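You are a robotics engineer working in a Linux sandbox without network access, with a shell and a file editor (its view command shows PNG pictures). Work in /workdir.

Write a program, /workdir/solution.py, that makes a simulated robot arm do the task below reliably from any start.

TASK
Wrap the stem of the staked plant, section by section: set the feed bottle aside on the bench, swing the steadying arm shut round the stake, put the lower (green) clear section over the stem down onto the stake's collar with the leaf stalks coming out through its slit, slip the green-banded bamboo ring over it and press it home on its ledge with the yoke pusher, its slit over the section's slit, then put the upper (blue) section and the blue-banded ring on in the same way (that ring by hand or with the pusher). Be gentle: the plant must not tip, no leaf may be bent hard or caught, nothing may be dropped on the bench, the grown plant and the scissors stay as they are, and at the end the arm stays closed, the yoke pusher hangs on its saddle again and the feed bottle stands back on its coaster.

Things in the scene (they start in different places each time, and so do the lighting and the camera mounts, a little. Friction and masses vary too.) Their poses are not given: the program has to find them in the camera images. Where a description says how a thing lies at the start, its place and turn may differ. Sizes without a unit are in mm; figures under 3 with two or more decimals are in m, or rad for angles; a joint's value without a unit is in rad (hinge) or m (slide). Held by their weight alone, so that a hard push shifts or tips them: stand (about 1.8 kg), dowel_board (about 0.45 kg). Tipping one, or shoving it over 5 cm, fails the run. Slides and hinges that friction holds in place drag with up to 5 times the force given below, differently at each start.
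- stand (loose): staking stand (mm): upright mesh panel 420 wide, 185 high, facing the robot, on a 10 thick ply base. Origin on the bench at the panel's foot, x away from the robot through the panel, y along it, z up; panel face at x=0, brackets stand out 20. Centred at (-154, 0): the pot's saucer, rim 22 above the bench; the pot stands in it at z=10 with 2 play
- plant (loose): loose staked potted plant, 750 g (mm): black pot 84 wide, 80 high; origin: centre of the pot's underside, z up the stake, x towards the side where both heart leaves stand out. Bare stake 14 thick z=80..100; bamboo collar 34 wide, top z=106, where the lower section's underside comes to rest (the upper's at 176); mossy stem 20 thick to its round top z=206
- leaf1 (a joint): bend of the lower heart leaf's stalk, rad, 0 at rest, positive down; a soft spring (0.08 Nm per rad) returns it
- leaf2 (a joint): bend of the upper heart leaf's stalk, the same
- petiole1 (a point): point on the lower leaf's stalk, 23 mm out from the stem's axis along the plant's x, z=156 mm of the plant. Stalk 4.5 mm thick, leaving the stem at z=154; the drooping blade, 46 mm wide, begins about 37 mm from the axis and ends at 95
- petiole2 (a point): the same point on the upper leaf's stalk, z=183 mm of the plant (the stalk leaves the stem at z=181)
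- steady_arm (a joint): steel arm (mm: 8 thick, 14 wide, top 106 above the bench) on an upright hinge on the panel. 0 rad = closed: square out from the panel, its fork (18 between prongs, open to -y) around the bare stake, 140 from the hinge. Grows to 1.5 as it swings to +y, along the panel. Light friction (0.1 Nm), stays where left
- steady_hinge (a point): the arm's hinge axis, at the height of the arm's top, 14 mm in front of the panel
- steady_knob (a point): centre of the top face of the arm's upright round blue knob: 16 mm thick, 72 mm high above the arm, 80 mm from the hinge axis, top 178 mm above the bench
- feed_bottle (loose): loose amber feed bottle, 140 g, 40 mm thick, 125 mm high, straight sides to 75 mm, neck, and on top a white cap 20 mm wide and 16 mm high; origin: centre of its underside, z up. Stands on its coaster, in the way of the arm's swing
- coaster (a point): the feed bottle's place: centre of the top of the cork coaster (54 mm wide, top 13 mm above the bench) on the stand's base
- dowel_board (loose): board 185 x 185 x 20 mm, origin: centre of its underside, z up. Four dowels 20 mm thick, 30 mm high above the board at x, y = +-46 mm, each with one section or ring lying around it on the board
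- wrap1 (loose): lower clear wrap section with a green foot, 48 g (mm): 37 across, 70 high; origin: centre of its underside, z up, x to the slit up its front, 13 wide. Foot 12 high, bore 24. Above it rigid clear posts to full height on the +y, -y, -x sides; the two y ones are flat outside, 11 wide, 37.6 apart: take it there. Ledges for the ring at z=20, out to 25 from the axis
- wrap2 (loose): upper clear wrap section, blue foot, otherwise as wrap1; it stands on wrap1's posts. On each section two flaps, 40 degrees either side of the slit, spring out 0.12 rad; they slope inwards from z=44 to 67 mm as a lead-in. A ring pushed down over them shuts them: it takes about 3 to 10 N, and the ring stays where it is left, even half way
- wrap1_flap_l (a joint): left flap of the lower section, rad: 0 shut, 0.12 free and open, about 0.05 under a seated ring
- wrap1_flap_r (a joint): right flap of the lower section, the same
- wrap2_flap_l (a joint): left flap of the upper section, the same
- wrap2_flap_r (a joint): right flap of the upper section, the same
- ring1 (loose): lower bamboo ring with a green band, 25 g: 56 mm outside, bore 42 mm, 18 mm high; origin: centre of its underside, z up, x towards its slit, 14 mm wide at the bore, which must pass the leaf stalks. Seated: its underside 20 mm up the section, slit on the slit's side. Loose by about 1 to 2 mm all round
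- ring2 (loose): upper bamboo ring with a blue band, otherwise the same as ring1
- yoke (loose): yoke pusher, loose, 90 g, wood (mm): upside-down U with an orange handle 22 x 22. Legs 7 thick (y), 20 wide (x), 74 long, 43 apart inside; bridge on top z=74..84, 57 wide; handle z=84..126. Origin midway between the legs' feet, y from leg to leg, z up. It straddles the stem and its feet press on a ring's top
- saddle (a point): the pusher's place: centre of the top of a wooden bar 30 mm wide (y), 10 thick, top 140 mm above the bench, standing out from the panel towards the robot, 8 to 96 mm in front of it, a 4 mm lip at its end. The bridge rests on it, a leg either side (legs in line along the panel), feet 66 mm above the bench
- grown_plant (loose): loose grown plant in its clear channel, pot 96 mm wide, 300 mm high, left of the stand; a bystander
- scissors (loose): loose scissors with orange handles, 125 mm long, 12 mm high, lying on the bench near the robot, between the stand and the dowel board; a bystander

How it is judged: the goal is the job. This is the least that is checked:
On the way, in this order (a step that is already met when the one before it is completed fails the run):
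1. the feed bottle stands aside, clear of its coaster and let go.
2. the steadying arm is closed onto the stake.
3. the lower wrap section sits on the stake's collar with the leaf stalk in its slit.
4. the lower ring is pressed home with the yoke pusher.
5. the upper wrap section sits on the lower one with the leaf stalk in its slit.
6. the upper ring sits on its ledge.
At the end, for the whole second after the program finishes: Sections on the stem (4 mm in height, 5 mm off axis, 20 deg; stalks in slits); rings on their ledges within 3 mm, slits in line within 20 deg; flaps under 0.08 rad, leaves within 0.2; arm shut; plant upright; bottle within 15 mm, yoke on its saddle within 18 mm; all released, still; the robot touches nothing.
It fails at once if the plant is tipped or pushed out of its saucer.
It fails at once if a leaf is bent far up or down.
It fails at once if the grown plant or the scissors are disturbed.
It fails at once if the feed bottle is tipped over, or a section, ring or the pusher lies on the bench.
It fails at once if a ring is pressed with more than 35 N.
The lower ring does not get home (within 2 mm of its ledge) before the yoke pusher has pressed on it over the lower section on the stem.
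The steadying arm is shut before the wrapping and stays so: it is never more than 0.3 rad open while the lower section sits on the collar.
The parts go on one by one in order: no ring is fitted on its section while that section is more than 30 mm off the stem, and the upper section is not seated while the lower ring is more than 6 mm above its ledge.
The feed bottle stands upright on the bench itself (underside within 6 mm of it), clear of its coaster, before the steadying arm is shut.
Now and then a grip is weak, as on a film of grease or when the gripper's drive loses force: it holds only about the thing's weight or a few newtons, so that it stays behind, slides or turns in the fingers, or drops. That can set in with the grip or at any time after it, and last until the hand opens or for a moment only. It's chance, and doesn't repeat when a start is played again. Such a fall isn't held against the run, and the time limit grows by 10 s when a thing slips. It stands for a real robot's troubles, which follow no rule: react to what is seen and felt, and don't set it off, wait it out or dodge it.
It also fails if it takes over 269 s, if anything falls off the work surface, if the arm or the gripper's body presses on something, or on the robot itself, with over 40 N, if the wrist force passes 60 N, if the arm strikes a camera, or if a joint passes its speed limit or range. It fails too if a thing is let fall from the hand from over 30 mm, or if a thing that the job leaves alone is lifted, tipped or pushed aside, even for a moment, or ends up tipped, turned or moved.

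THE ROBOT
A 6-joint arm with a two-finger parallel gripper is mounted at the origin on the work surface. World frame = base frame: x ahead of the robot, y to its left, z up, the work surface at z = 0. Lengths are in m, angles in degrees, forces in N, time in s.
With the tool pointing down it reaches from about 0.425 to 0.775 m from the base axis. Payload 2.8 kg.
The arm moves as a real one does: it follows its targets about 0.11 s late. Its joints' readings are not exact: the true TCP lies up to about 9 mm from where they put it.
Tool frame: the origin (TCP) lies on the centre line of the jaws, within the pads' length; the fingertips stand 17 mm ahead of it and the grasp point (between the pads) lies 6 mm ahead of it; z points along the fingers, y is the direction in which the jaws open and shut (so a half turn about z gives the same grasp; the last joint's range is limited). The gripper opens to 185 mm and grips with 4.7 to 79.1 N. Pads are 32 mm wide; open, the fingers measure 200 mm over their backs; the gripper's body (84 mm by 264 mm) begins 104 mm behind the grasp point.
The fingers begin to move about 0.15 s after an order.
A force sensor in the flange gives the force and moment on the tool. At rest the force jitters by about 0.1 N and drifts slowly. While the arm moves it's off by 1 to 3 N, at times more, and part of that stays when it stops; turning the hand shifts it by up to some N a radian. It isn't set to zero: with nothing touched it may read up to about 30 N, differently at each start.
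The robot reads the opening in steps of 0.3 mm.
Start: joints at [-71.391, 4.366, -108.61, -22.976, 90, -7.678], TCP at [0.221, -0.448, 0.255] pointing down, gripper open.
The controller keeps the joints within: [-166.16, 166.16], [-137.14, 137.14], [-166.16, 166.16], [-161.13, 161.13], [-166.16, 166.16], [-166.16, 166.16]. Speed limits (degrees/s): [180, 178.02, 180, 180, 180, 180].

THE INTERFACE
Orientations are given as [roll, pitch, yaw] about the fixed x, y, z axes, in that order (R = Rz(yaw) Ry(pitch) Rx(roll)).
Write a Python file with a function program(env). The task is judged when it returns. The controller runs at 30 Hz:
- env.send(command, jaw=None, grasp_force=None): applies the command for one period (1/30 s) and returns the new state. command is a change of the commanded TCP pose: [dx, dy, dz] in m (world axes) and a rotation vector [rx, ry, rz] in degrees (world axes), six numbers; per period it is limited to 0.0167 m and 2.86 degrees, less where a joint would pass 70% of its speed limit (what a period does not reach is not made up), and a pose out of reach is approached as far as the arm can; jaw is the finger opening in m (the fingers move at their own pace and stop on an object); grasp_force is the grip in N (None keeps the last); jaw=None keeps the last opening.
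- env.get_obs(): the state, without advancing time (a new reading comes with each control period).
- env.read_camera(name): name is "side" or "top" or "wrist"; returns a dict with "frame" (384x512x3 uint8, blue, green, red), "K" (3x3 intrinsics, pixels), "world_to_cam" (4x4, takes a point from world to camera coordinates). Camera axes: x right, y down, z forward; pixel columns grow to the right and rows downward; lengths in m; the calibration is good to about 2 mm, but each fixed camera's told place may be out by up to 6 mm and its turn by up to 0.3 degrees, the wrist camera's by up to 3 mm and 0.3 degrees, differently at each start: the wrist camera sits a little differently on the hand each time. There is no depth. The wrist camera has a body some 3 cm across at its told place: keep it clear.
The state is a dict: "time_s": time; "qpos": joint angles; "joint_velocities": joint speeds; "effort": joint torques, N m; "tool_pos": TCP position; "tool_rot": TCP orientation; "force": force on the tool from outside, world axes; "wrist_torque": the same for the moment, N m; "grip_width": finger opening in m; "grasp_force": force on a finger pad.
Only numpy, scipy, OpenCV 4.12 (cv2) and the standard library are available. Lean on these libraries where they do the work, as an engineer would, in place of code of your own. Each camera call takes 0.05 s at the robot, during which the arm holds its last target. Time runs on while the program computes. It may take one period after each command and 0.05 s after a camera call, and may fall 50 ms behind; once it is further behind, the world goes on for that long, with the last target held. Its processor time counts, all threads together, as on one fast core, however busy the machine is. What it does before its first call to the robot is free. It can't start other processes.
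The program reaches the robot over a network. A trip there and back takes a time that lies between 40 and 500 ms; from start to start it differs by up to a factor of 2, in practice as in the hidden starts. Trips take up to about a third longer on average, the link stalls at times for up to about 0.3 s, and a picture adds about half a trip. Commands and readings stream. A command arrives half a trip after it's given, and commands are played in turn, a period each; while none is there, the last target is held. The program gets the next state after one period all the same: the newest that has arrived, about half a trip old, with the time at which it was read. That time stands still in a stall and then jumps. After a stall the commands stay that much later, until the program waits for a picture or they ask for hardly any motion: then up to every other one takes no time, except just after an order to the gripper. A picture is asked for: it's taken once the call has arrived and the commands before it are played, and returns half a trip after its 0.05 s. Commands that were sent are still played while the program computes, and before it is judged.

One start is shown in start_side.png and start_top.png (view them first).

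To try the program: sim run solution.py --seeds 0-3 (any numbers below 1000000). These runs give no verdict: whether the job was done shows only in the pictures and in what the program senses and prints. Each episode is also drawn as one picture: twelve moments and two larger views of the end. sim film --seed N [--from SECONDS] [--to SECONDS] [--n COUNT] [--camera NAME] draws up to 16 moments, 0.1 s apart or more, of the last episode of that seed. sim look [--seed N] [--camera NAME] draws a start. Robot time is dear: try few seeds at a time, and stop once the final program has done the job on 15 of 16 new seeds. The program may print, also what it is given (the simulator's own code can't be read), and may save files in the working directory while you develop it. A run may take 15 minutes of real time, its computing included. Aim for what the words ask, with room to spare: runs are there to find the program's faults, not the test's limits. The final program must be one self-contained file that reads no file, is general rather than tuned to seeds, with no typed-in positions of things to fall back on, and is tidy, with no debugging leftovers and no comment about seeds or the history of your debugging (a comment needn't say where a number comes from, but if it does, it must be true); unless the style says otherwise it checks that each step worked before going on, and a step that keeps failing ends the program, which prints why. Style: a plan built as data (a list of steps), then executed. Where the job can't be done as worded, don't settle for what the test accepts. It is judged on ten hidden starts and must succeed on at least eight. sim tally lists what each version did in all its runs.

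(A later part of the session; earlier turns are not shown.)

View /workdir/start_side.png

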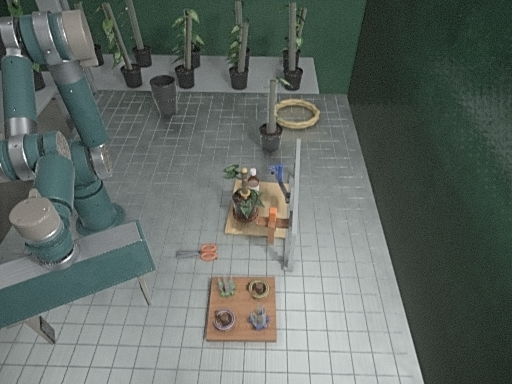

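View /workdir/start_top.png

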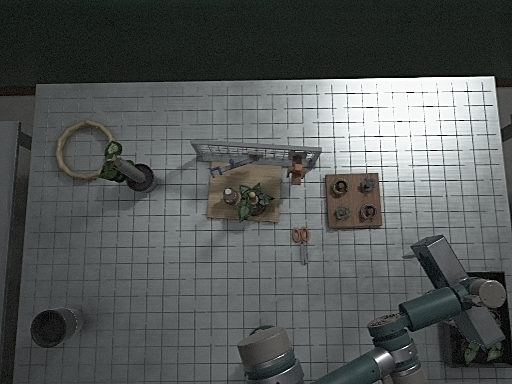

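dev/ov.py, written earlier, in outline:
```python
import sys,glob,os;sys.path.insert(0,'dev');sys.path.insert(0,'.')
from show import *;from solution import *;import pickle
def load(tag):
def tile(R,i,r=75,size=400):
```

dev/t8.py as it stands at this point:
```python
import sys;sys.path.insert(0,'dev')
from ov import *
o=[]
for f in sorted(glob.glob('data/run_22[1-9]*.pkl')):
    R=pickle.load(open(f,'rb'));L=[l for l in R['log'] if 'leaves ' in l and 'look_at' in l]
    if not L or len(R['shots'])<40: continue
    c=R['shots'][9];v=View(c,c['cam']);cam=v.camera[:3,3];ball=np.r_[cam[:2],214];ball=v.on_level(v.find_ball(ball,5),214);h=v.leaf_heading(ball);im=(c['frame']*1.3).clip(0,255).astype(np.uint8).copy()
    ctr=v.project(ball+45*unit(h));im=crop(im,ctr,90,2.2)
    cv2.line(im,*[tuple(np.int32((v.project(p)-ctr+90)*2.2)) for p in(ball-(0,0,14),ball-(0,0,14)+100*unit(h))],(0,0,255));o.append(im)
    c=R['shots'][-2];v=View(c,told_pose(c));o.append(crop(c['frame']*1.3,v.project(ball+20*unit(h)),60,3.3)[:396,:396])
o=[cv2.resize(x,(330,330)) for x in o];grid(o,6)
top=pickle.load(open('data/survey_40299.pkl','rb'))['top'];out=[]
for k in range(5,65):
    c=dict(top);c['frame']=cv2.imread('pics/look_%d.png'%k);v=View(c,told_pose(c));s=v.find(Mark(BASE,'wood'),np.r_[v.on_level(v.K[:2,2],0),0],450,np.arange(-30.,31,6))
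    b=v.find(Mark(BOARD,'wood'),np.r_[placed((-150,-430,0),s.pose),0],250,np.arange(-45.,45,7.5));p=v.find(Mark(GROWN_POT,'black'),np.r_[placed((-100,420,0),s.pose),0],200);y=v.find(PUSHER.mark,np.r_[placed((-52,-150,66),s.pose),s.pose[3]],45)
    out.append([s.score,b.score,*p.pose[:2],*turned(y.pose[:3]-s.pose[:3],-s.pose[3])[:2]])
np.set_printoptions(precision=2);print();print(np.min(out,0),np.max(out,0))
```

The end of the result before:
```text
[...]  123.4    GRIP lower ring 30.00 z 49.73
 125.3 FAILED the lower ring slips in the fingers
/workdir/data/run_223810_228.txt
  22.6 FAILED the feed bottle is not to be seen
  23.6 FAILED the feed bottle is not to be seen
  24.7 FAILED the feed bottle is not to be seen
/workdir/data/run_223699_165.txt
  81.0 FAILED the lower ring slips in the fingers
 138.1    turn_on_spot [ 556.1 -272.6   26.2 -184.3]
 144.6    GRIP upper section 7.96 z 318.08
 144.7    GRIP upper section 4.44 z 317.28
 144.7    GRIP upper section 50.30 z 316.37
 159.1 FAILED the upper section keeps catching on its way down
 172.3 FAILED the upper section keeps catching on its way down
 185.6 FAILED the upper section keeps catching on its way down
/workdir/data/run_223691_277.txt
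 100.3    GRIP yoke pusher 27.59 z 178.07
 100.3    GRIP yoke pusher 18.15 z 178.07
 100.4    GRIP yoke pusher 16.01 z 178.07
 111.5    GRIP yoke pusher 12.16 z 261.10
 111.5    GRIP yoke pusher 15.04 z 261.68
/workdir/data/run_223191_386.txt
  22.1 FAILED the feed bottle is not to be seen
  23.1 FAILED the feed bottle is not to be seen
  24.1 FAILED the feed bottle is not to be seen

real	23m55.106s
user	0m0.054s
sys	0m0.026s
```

```bash
cd /workdir; grep -E 'amber|take' data/run_223191*.txt data/run_223810*.txt data/run_223877*.txt -h; sed -n '/slip on the lower/,+7p' data/run_224509*.txt | head -9; sed -n '/fit the upper/,$p' data/run_223699*.txt | head -24;  sed -n '/press the lower/,/FAILED/p' data/run_223891*.txt | head -8; python3 -c "
import sys;sys.path.insert(0,'dev')
from ov import *
A,B,C,D,E,F=[load(t) for t in('223191','223810','223877','223699','223838','223891')]
i=[s['i'] for s in D['shots'] if 140<s['t']<150];print(i)
j=[s['i'] for s in F['shots'] if 102<s['t']<106]
grid([tile(A,9),tile(B,9),tile(C,10),tile(C,11),tile(C,12),tile(C,14),tile(C,15)]+[tile(D,k) for k in i[:3]]+[tile(E,k) for k in(5,6,7)]+[tile(F,j[0])],5)
ticks(C,27.3,29,3);print();ticks(C,35.5,37,3);print();ticks(load('224509'),74.5,77.5,4)"
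```

View /workdir/dev/m.png

```text
  22.1    find #9 amber [538.8 148.8  21.2  -6.3] d [-10.8  -0.7   0.    0. ] 0.2315658
  23.1    find #10 amber [539.3 148.8  21.2  -6.3] d [-10.4  -0.7   0.    0. ] 0.21111032
  24.1    find #11 amber [539.1 148.9  21.2  -6.3] d [-10.6  -0.6   0.    0. ] 0.22636132
  22.6    find #9 amber [537.7 154.1  21.6  -5.2] d [-10.9   0.5  -0.    0. ] 0.25117493
  23.6    find #10 amber [537.9 154.   21.6  -5.2] d [-10.7   0.4  -0.    0. ] 0.27513027
  24.7    find #11 amber [537.8 154.5  21.6  -5.2] d [-10.8   0.9  -0.    0. ] 0.26181504
  22.6    find #9 amber [504.7 101.3  21.4   4.9] d [-10.1  -2.1  -0.    0. ] 0.46580207
  24.2    find #10 amber [506.7 101.1  21.4   4.9] d [ 2.1 -0.1  0.   0. ] 0.45159218
  26.7    take feed bottle [  -0.2   -0.  -123.3   90. ] 19.17
  32.7    find #13 amber [505.6 101.6  21.4   4.9] d [-1.1  0.5  0.   0. ] 0.4763026
  35.1    take feed bottle [   0.7    0.  -123.6   90. ] 19.17
  41.1    find #16 amber [505.2 101.1  21.4   4.9] d [-0.4 -0.4  0.   0. ] 0.44166878
  43.7    take feed bottle [  -0.2   -0.  -123.    90. ] 19.17
  68.7 slip on the lower ring
  71.8    find #25 green band [ 432.5 -226.3   25.7  158.2] d [ 1.5  0.2  0.  -1.4] 1.09
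  75.0    find #26 green band [ 432.9 -227.1   25.7  158.5] d [ 0.4 -0.8  0.   0.3] 1.07
  75.0    take lower ring [   0.6   -0.   -18.7 -179.7] 56.22
  75.8    find #27 green band [ 432.3 -226.8   33.9 -201.5] d [ 0.2 -0.6 -0.   0. ] 1.05
  77.0    lower [25.7] None xyerr [-0.1 -0.3]
  77.8 FAILED the lower ring slips in the fingers
  81.2 slip on the lower ring
 129.6 fit the upper section
 132.9    find #39 blue [ 555.4 -273.    26.2  155.8] d [ 0.6 -0.1  0.  -0.8] 0.77
 135.5    find #40 blue [ 556.1 -273.    26.2  155.9] d [0.7 0.  0.  0.1] 0.64
 135.5    take upper section [   0.5   -0.   -77.2 -180. ] 37.38
 138.1    turn_on_spot [ 556.1 -272.6   26.2 -184.3]
 138.7    find #41 blue [ 555.9 -272.6   26.2 -184.1] d [-0.3  0.   0.   0.2] 0.75
 141.4    find #42 blue [ 556.5 -273.2   26.2 -183.9] d [ 0.7 -0.6  0.   0.2] 0.62
 141.4    take upper section [   1.    0.  -60. -180.] 37.38
 142.2    find #43 blue [ 556.  -272.8   34.2 -184.1] d [ 0.1  0.2 -0.   0. ] 0.63
 144.6    GRIP upper section 7.96 z 318.08
 144.7    GRIP upper section 4.44 z 317.28
 144.7    GRIP upper section 50.30 z 316.37
 146.3    find #44 blue [ 492.4   45.7  256.3 -155.6] d [-0.   0.8  0.   0. ] 0.61
 150.1    lower [210.4, 195.9, 183.9] 197.34 xyerr [1.1 0.2]
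 150.7    find #45 blue [ 491.8   47.1  198.4 -155.7] d [-0.1  0.8  0.   0. ] 0.60
 152.1    lower [210.4, 195.9, 183.9] 197.32 xyerr [ 1.1 -0. ]
 152.6    find #46 blue [ 492.9   47.6  198.3 -155.6] d [-0.2  0.8 -0.   0. ] 0.61
 154.3    lower [210.4, 195.9, 183.9] 197.43 xyerr [ 0.8 -0.5]
 154.8    find #47 blue [ 492.1   45.   198.4 -155.7] d [-0.   0.8  0.   0. ] 0.59
 156.7    lower [210.4, 195.9, 183.9] 197.32 xyerr [0.8 0.2]
 157.4    find #48 blue [ 490.6   48.7  198.2 -155.6] d [-0.2  0.8  0.   0. ] 0.59
 158.9    lower [210.4, 195.9, 183.9] 197.38 xyerr [-0.1 -0. ]
 159.1 FAILED the upper section keeps catching on its way down
 159.8 fit the upper section
  96.1 press the lower ring home
  97.6    find #31 red [581.4 -75.7  74.4   1.2] d [0.2 0.8 0.  0. ] 0.95
 100.7    take yoke pusher [  -0.2   -0.  -102.8    0. ] 21.77
 101.7    GRIP yoke pusher 11.38 z 236.83
 101.7    GRIP yoke pusher 7.62 z 240.32
 101.9    GRIP yoke pusher 70.00 z 263.32
 104.0    find #32 red [488.7  62.8 270.9  -3.8] d [ 0.1 -0.2  0.   0. ] 0.59
 110.2    lower [165.1, 153.1] 165.58 xyerr [1.5 0.1]
[42, 43, 44]
27.31 z144.7 e [ 0.  -0.1 -1.8] tr [-0.2  0.6  0. ] F [0. 0. 0.] M [0. 0. 0.] w19.2 g35.0
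27.43 z144.7 e [ 0.  -0.2 -5.5] tr [-0.2  0.6  0. ] F [-0.1  0.4 -0.2] M [-0.1 -0.   0.1] w19.2 g35.0
27.54 z144.7 e [-1.6 -0.3 -8. ] tr [-0.2  0.6  0. ] F [-0.7  0.3 -1.8] M [-0.1 -1.1  0.3] w19.2 g35.0
27.63 z146.9 e [-2.8 -0.3 -6. ] tr [-0.2  0.6  0. ] F [-1.1  0.3 -2.3] M [-0.1 -0.   0.2] w19.2 g35.0
27.73 z151.1 e [-1.3 -0.  -1.8] tr [-0.2  0.6  0. ] F [-0.3 -0.  -2.2] M [ 0.  -0.8  0.3] w19.2 g35.0
27.83 z152.9 e [-0.5  0.2  0. ] tr [-0.2  0.6  0. ] F [-0.3  0.1 -1.4] M [-0.2 -0.5  0.2] w19.2 g35.0
28.12 z153.2 e [-0.3  0.2  1.1] tr [-0.1  0.6  0. ] F [-0.1 -0.1 -1.5] M [-0.2 -0.7  0.2] w19.2 g35.0
28.23 z153.3 e [-0.2  0.2  2.4] tr [-0.1  0.5  0. ] F [-0.1  0.2 -2.1] M [ 0.  -0.4  0.2] w19.2 g35.0
28.32 z153.3 e [-0.2  0.2  2.8] tr [-0.1  0.5  0. ] F [-0.4 -0.6 -1.5] M [-0.2 -0.4  0.2] w19.5 g20.4
28.42 z153.8 e [0.4 0.3 3.7] tr [-0.   0.5  0. ] F [-0.6  0.4 -2.8] M [ 0.  -0.1 -0. ] w18.8 g35.1
28.52 z154.0 e [1.3 0.3 4.1] tr [-0.2  0.4  0. ] F [-0.1 -0.1 -1.8] M [-0.1 -0.3  0.2] w18.5 g70.0
28.62 z153.4 e [1.7 0.3 3.7] tr [-0.4  0.4  0. ] F [-0.5  0.2 -1.5] M [-0.3 -0.3  0.2] w18.5 g70.0
28.73 z152.4 e [1.3 0.3 3.1] tr [-0.7  0.3  0. ] F [-0.2 -0.3 -1.9] M [-0.1 -0.5  0.3] w18.5 g70.0
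28.82 z151.3 e [0.4 0.3 2.3] tr [-0.8  0.3  0. ] F [ 0.2 -0.3 -1.2] M [-0.3 -0.2  0.3] w18.5 g70.0
28.92 z150.7 e [-0.1  0.2  1.7] tr [-0.8  0.3  0. ] F [-0.1 -0.4 -1.5] M [-0.3 -0.3  0.4] w18.5 g70.0

35.58 z145.0 e [-0.1  0.7  0.7] tr [-0.3  1.   0. ] F [0. 0. 0.] M [0. 0. 0.] w19.2 g35.0
35.68 z145.0 e [-0.1  0.7 -1.8] tr [-0.3  1.   0. ] F [0.1 0.  1. ] M [ 0.  -0.2  0. ] w19.2 g35.0
35.78 z145.0 e [-0.1  0.7 -5.6] tr [-0.3  1.   0. ] F [-0.1  0.1  1.3] M [ 0.1 -0.1  0.2] w19.2 g35.0
35.88 z145.0 e [-1.   0.7 -8. ] tr [-0.3  1.   0. ] F [2.3 0.2 1.3] M [ 0.7 -8.1 -0.1] w19.2 g35.0
35.97 z146.1 e [-3.2  0.5 -7.1] tr [-0.3  1.   0. ] F [-0.7  0.2 -4.6] M [0.4 0.3 0. ] w19.2 g35.0
36.08 z151.0 e [-1.6  0.6 -2.1] tr [-0.3  1.   0. ] F [-0.   0.4 -3.5] M [ 0.2 -0.6  0.2] w19.2 g35.0
36.17 z153.1 e [-0.7  0.7 -0.1] tr [-0.3  1.   0. ] F [-0.2 -0.3 -3.8] M [ 0.  -0.3  0.1] w19.2 g35.0
36.48 z153.4 e [-0.4  0.7  1. ] tr [-0.2  0.9  0. ] F [-0.4 -0.3 -3.9] M [ 0.3 -0.3  0. ] w19.2 g35.0
36.58 z153.6 e [-0.4  0.7  1.6] tr [-0.2  0.8  0. ] F [-0.5 -0.2 -3.8] M [ 0.2 -0.2 -0. ] w19.2 g35.0
36.68 z153.6 e [-0.4  0.8  2. ] tr [-0.1  0.7  0. ] F [-0.3  0.1 -3.8] M [ 0.2 -0.2  0.3] w19.2 g35.0
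36.78 z153.6 e [-0.3  0.8  2.4] tr [-0.   0.6  0. ] F [-1.4 -0.3 -4.6] M [0.2 0.3 0.1] w19.2 g35.0
36.88 z154.3 e [0.5 0.7 3.5] tr [-0.   0.4  0. ] F [-0.4  0.  -4. ] M [ 0.2 -0.1  0.1] w19.2 g35.0
36.98 z154.2 e [1.1 0.4 3.7] tr [-0.1  0.3  0. ] F [ 0.4 -0.1 -3.8] M [ 0.4 -0.5  0. ] w19.2 g35.0

74.53 z44.4 e [-0.  -0.2 -0. ] tr [-0.3  0.2 -0.9] F [0. 0. 0.] M [0. 0. 0.] w63.7 g0.0
74.65 z44.4 e [-0.1 -0.2 -0. ] tr [-0.3  0.2 -0.9] F [-0.1  0.4 -0.1] M [ 0.1 -0.   0.1] w55.9 g15.0
74.79 z44.4 e [-0.1 -0.3 -0. ] tr [-0.3  0.2 -0.9] F [0.3 0.3 0.2] M [ 0.2 -0.1  0.1] w56.2 g7.2
74.92 z44.4 e [-0.1 -0.3 -0. ] tr [-0.3  0.2 -0.9] F [0.  0.  0.4] M [ 0.2 -0.1  0.2] w56.2 g5.7
75.23 z44.4 e [-0.1 -0.3 -0.8] tr [-0.3  0.2 -0.9] F [ 0.  -0.1  0.5] M [0.3 0.3 0. ] w56.2 g5.7
75.37 z44.3 e [-0.1 -0.3 -5.3] tr [-0.3  0.2 -0.9] F [-0.1 -0.2  0.3] M [-0.3 -0.1  0. ] w56.2 g5.7
75.49 z45.1 e [-1.3  0.6 -8.1] tr [-0.3  0.2 -0.9] F [ 0.1  0.7 -0.9] M [-0.1  0.   0.2] w56.2 g5.7
75.62 z50.0 e [-1.9  1.1 -3.5] tr [-0.3  0.2 -0.9] F [-0.2  0.3 -0.8] M [0.3 0.1 0.1] w56.2 g5.7
75.62 z50.0 e [-1.9  1.1 -3.5] tr [-0.3  0.2 -0.9] F [-0.2  0.3 -0.8] M [0.3 0.1 0.1] w56.2 g5.7
76.11 z53.0 e [-0.4 -0.1  0.4] tr [-0.2  0.1 -0.9] F [ 0.2 -0.2 -0. ] M [-0.1  0.   0.2] w56.2 g5.7
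76.25 z53.1 e [-0.3 -0.1  2. ] tr [-0.2  0.2 -0.9] F [-0.1  0.5 -0.6] M [0.1 0.2 0.1] w56.2 g5.7
76.38 z52.8 e [-0.  -0.3  3.3] tr [-0.1  0.2 -0.9] F [ 0.   0.5 -0.5] M [-0.   0.1  0.3] w56.2 g5.7
76.52 z51.0 e [ 0.5 -0.7  3.2] tr [-0.1  0.3 -0.9] F [ 0.2  0.  -0.2] M [-0.1  0.   0.3] w56.2 g5.7
76.65 z49.2 e [ 0.9 -1.   2.9] tr [-0.3  0.5 -0.9] F [ 0.1 -0.5  0. ] M [-0.  -0.   0.1] w56.2 g5.7
76.78 z47.9 e [ 1.4 -1.3  3.3] tr [-0.5  0.7 -0.9] F [-0.3 -0.3 -0.1] M [-0.2  0.1  0.1] w56.2 g5.7
76.91 z46.1 e [ 0.9 -1.   2.2] tr [-0.8  1.  -0.9] F [0.  0.1 0.2] M [-0.1 -0.2 -0. ] w56.2 g5.7
77.04 z44.2 e [-0.2 -0.2  0.7] tr [-0.9  1.1 -0.9] F [-0.6 -0.   1. ] M [-0.5 -0.5  0.1] w56.2 g5.7
77.17 z43.8 e [-0.5  0.   0.3] tr [-0.9  1.1 -0.9] F [-0.2 -0.3  1.2] M [-0.6 -0.4 -0.1] w56.2 g5.7
77.32 z43.5 e [-0.7  0.2  0. ] tr [-0.9  1.1 -0.9] F [ 0.3 -0.4  1.1] M [-0.5 -0.2 -0.1] w56.2 g5.7
77.45 z43.5 e [-0.8  0.2 -0. ] tr [-0.9  1.1 -0.9] F [ 0.2 -0.5  1.1] M [-0.5 -0.4  0.1] w56.2 g5.7
```

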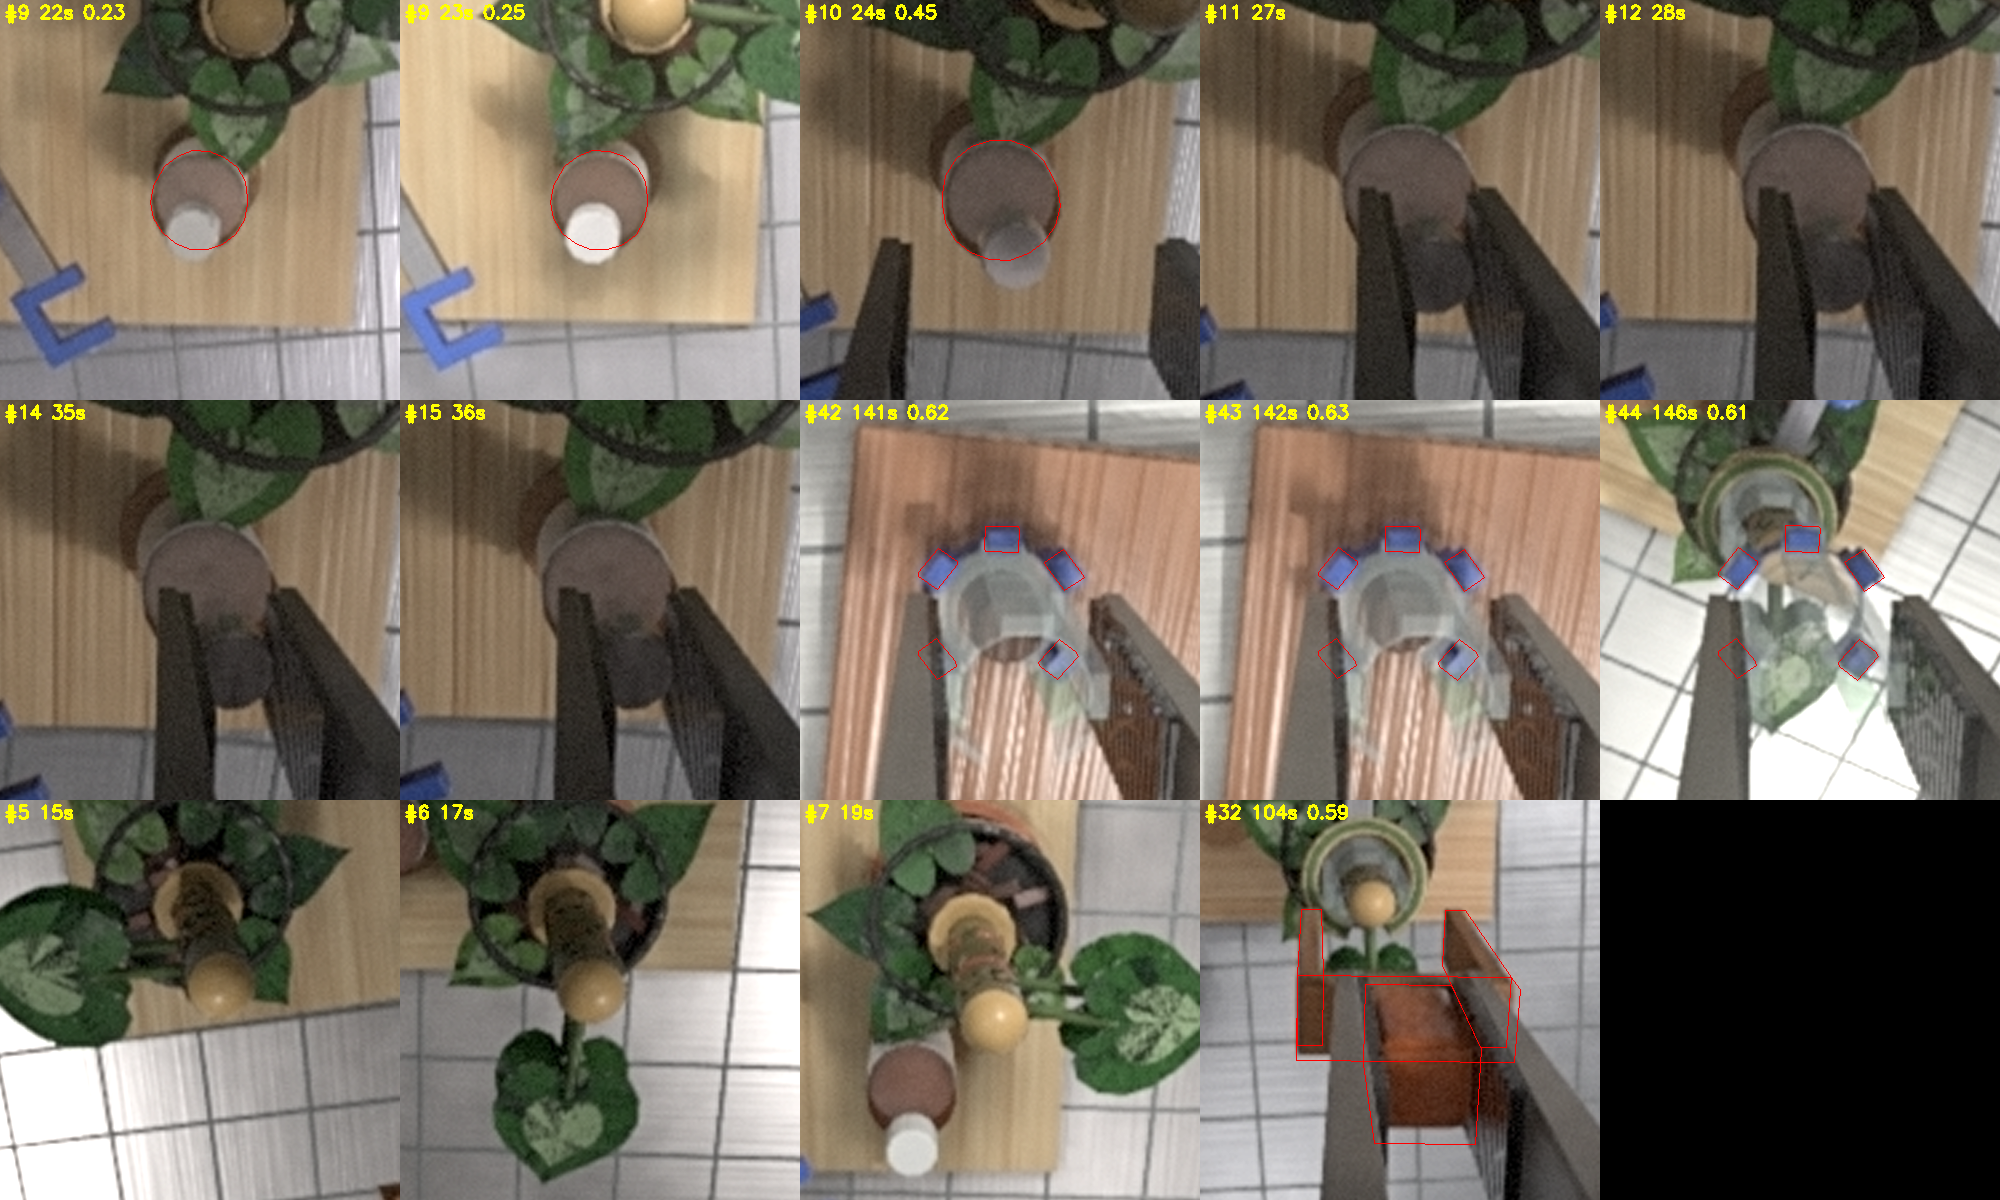

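```bash
cd /workdir; cat > dev/t9.py <<'E'
import sys;sys.path.insert(0,'dev')
from ov import *
np.set_printoptions(precision=2)
VAR={'a':lambda rg,gb:ramp(rg,.025,.07)*ramp(rg-gb,-.04,.03),'b':lambda rg,gb:ramp(rg,.02,.07)*ramp(.75*rg-gb,-.08,-.01),'c':lambda rg,gb:ramp(rg,.02,.07)*ramp(rg-gb,-.08,.05)*1.2}
om=View.mask
View.mask=lambda s,c:VAR[c](*s.chroma).astype(np.float32) if c in VAR else om(s,c)
o=[]
for f in sorted(glob.glob('data/run_22[1-9]*.pkl')):
    R=pickle.load(open(f,'rb'));A=[x for x in R['finds'] if x[2]=='amber']
    if not A: continue
    out=[]
    for k in VAR:
        ms=[View(R['shots'][x[0]],R['shots'][x[0]]['cam']).find(BOTTLE.mark._replace(colour=k),A[0][3],35) for x in A[:2]];out.append('%.2f %.2f d%.1f'%(ms[0].score,ms[1].score,apart(ms[0].pose,ms[1].pose)))
    print(f[9:15],' | '.join(out),end='  ')
    seen=set()
    for x in R['finds']:
        T={'green':WRAP1,'blue':WRAP2}.get(x[2]);c=R['shots'][x[0]]
        if T is None or x[0]<9 or x[0] in seen or len(x[1])!=5:continue
        seen.add(x[0]);ob=[t for t in R['ticks'] if t[0]['time_s']<=c['t']][-1][0]
        if abs(ob['grip_width']*1e3-T.width)>3 or x[3][2]<200: continue
        v=View(c,c['cam']);mk=Mark(LEDGES[1:4],x[2]);S=np.arange(-9.,22,3);ms=[v.find(mk,x[3]-(0,0,z,0),4) for z in S];sc=np.array([m.score for m in ms]);w=np.maximum(sc-.95*sc.max(),0)
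        print('%.1f'%(w@S/w.sum()),end=' ')
    print()
R=load('223838');S=R['finds'][0][4]
for i in(5,6,7):
    c=R['shots'][i];v=View(c,told_pose(c));b=v.trace_rim(BASE_RIM,S+(0,0,15,0))[0];g=placed(STEM_BALL-(0,0,10),b);px=v.find_ball(g,6);print(px-v.project(g))
    o.append(crop(c['frame'],px,25,8)*1.3);cv2.circle(o[-1],(200,200),int(80*v.pixels_per_mm(g)),(0,0,255))
grid(o,3)
E
python3 dev/t9.py; grep -h look_at_stand data/run_22[2-4]*.txt | sed 's/.*\] \[//; s/206.*//' | tr '\n' '|'
```

View /workdir/dev/m.png

```text
221003 0.64 0.59 d0.5 | 0.62 0.58 d0.8 | 0.64 0.61 d0.8  -2.1 -6.8 -6.2 
221006 0.66 0.59 d1.4 | 0.65 0.56 d1.4 | 0.66 0.59 d1.3  5.4 -1.8 
221268 0.62 0.53 d1.3 | 0.64 0.55 d1.5 | 0.59 0.52 d0.9  3.8 4.9 
221282 0.65 0.62 d1.1 | 0.68 0.60 d1.3 | 0.68 0.63 d1.2  6.6 6.9 
221672 0.58 0.57 d0.5 | 0.65 0.64 d0.4 | 0.62 0.61 d0.1  
222147 0.46 0.35 d2.9 | 0.50 0.38 d2.4 | 0.47 0.39 d0.9  10.7 6.0 
222154 0.65 0.60 d1.7 | 0.65 0.56 d1.6 | 0.66 0.60 d1.5  5.3 3.5 
222156 0.60 0.62 d1.1 | 0.60 0.57 d0.6 | 0.61 0.62 d0.7  -2.5 0.8 
222472 0.70 0.66 d1.9 | 0.64 0.57 d1.7 | 0.71 0.66 d1.7  8.4 6.2 
222658 0.68 0.67 d1.0 | 0.64 0.61 d1.7 | 0.68 0.65 d1.2  6.6 6.0 
222670 0.65 0.56 d1.0 | 0.65 0.55 d1.0 | 0.64 0.56 d0.7  1.2 -4.3 
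223191 0.45 0.45 d0.2 | 0.49 0.49 d0.2 | 0.54 0.54 d0.4  
223691 0.57 0.60 d1.2 | 0.65 0.63 d1.1 | 0.62 0.63 d1.4  1.1 3.3 
223699 0.66 0.60 d1.6 | 0.64 0.57 d1.8 | 0.70 0.62 d2.3  7.1 13.9 13.7 13.9 
223810 0.52 0.53 d0.6 | 0.54 0.56 d0.5 | 0.60 0.61 d0.2  
223838 0.80 0.79 d1.5 | 0.77 0.74 d1.2 | 0.87 0.84 d1.8  5.9 8.6 
223877 0.57 0.55 d2.3 | 0.55 0.52 d1.7 | 0.59 0.54 d1.9  
223891 0.72 0.68 d1.4 | 0.67 0.61 d2.1 | 0.73 0.69 d2.2  0.1 5.3 
224509 0.68 0.60 d3.6 | 0.65 0.55 d3.9 | 0.69 0.62 d4.1  -3.7 2.8 
[-3.55  3.32]
[0.24 2.48]
[ 3.25 -1.12]
-153.8    0.6  |-153.4    0.6  |-153.3    0.3  |-153.6   -0.6  |-153.6   -0.4  |-153.5   -0.8  |-154.3    0.3  |-153.9    0.3  |-154.3    0.4  |-153.4   -0.4  |-153.5   -0.3  |-153.7   -0.4  |-153.9   -0.6  |-153.5   -0.6  |-153.5   -0.9  |-154.   -0.  |-154.2   -0.1  |-154.3   -0.2  |-153.8   -1.7  |-153.7   -1.6  |-154.2   -1.9  |-153.2   -0.   |-153.3   -0.1  |-153.    -0.2  |-154.     0.5  |-153.6    0.   |-154.3    0.2  |-154.2   -0.4  |-154.5   -0.4  |-154.4   -0.6  |-154.2   -0.3  |-154.2   -0.5  |-154.3   -0.4  |
```

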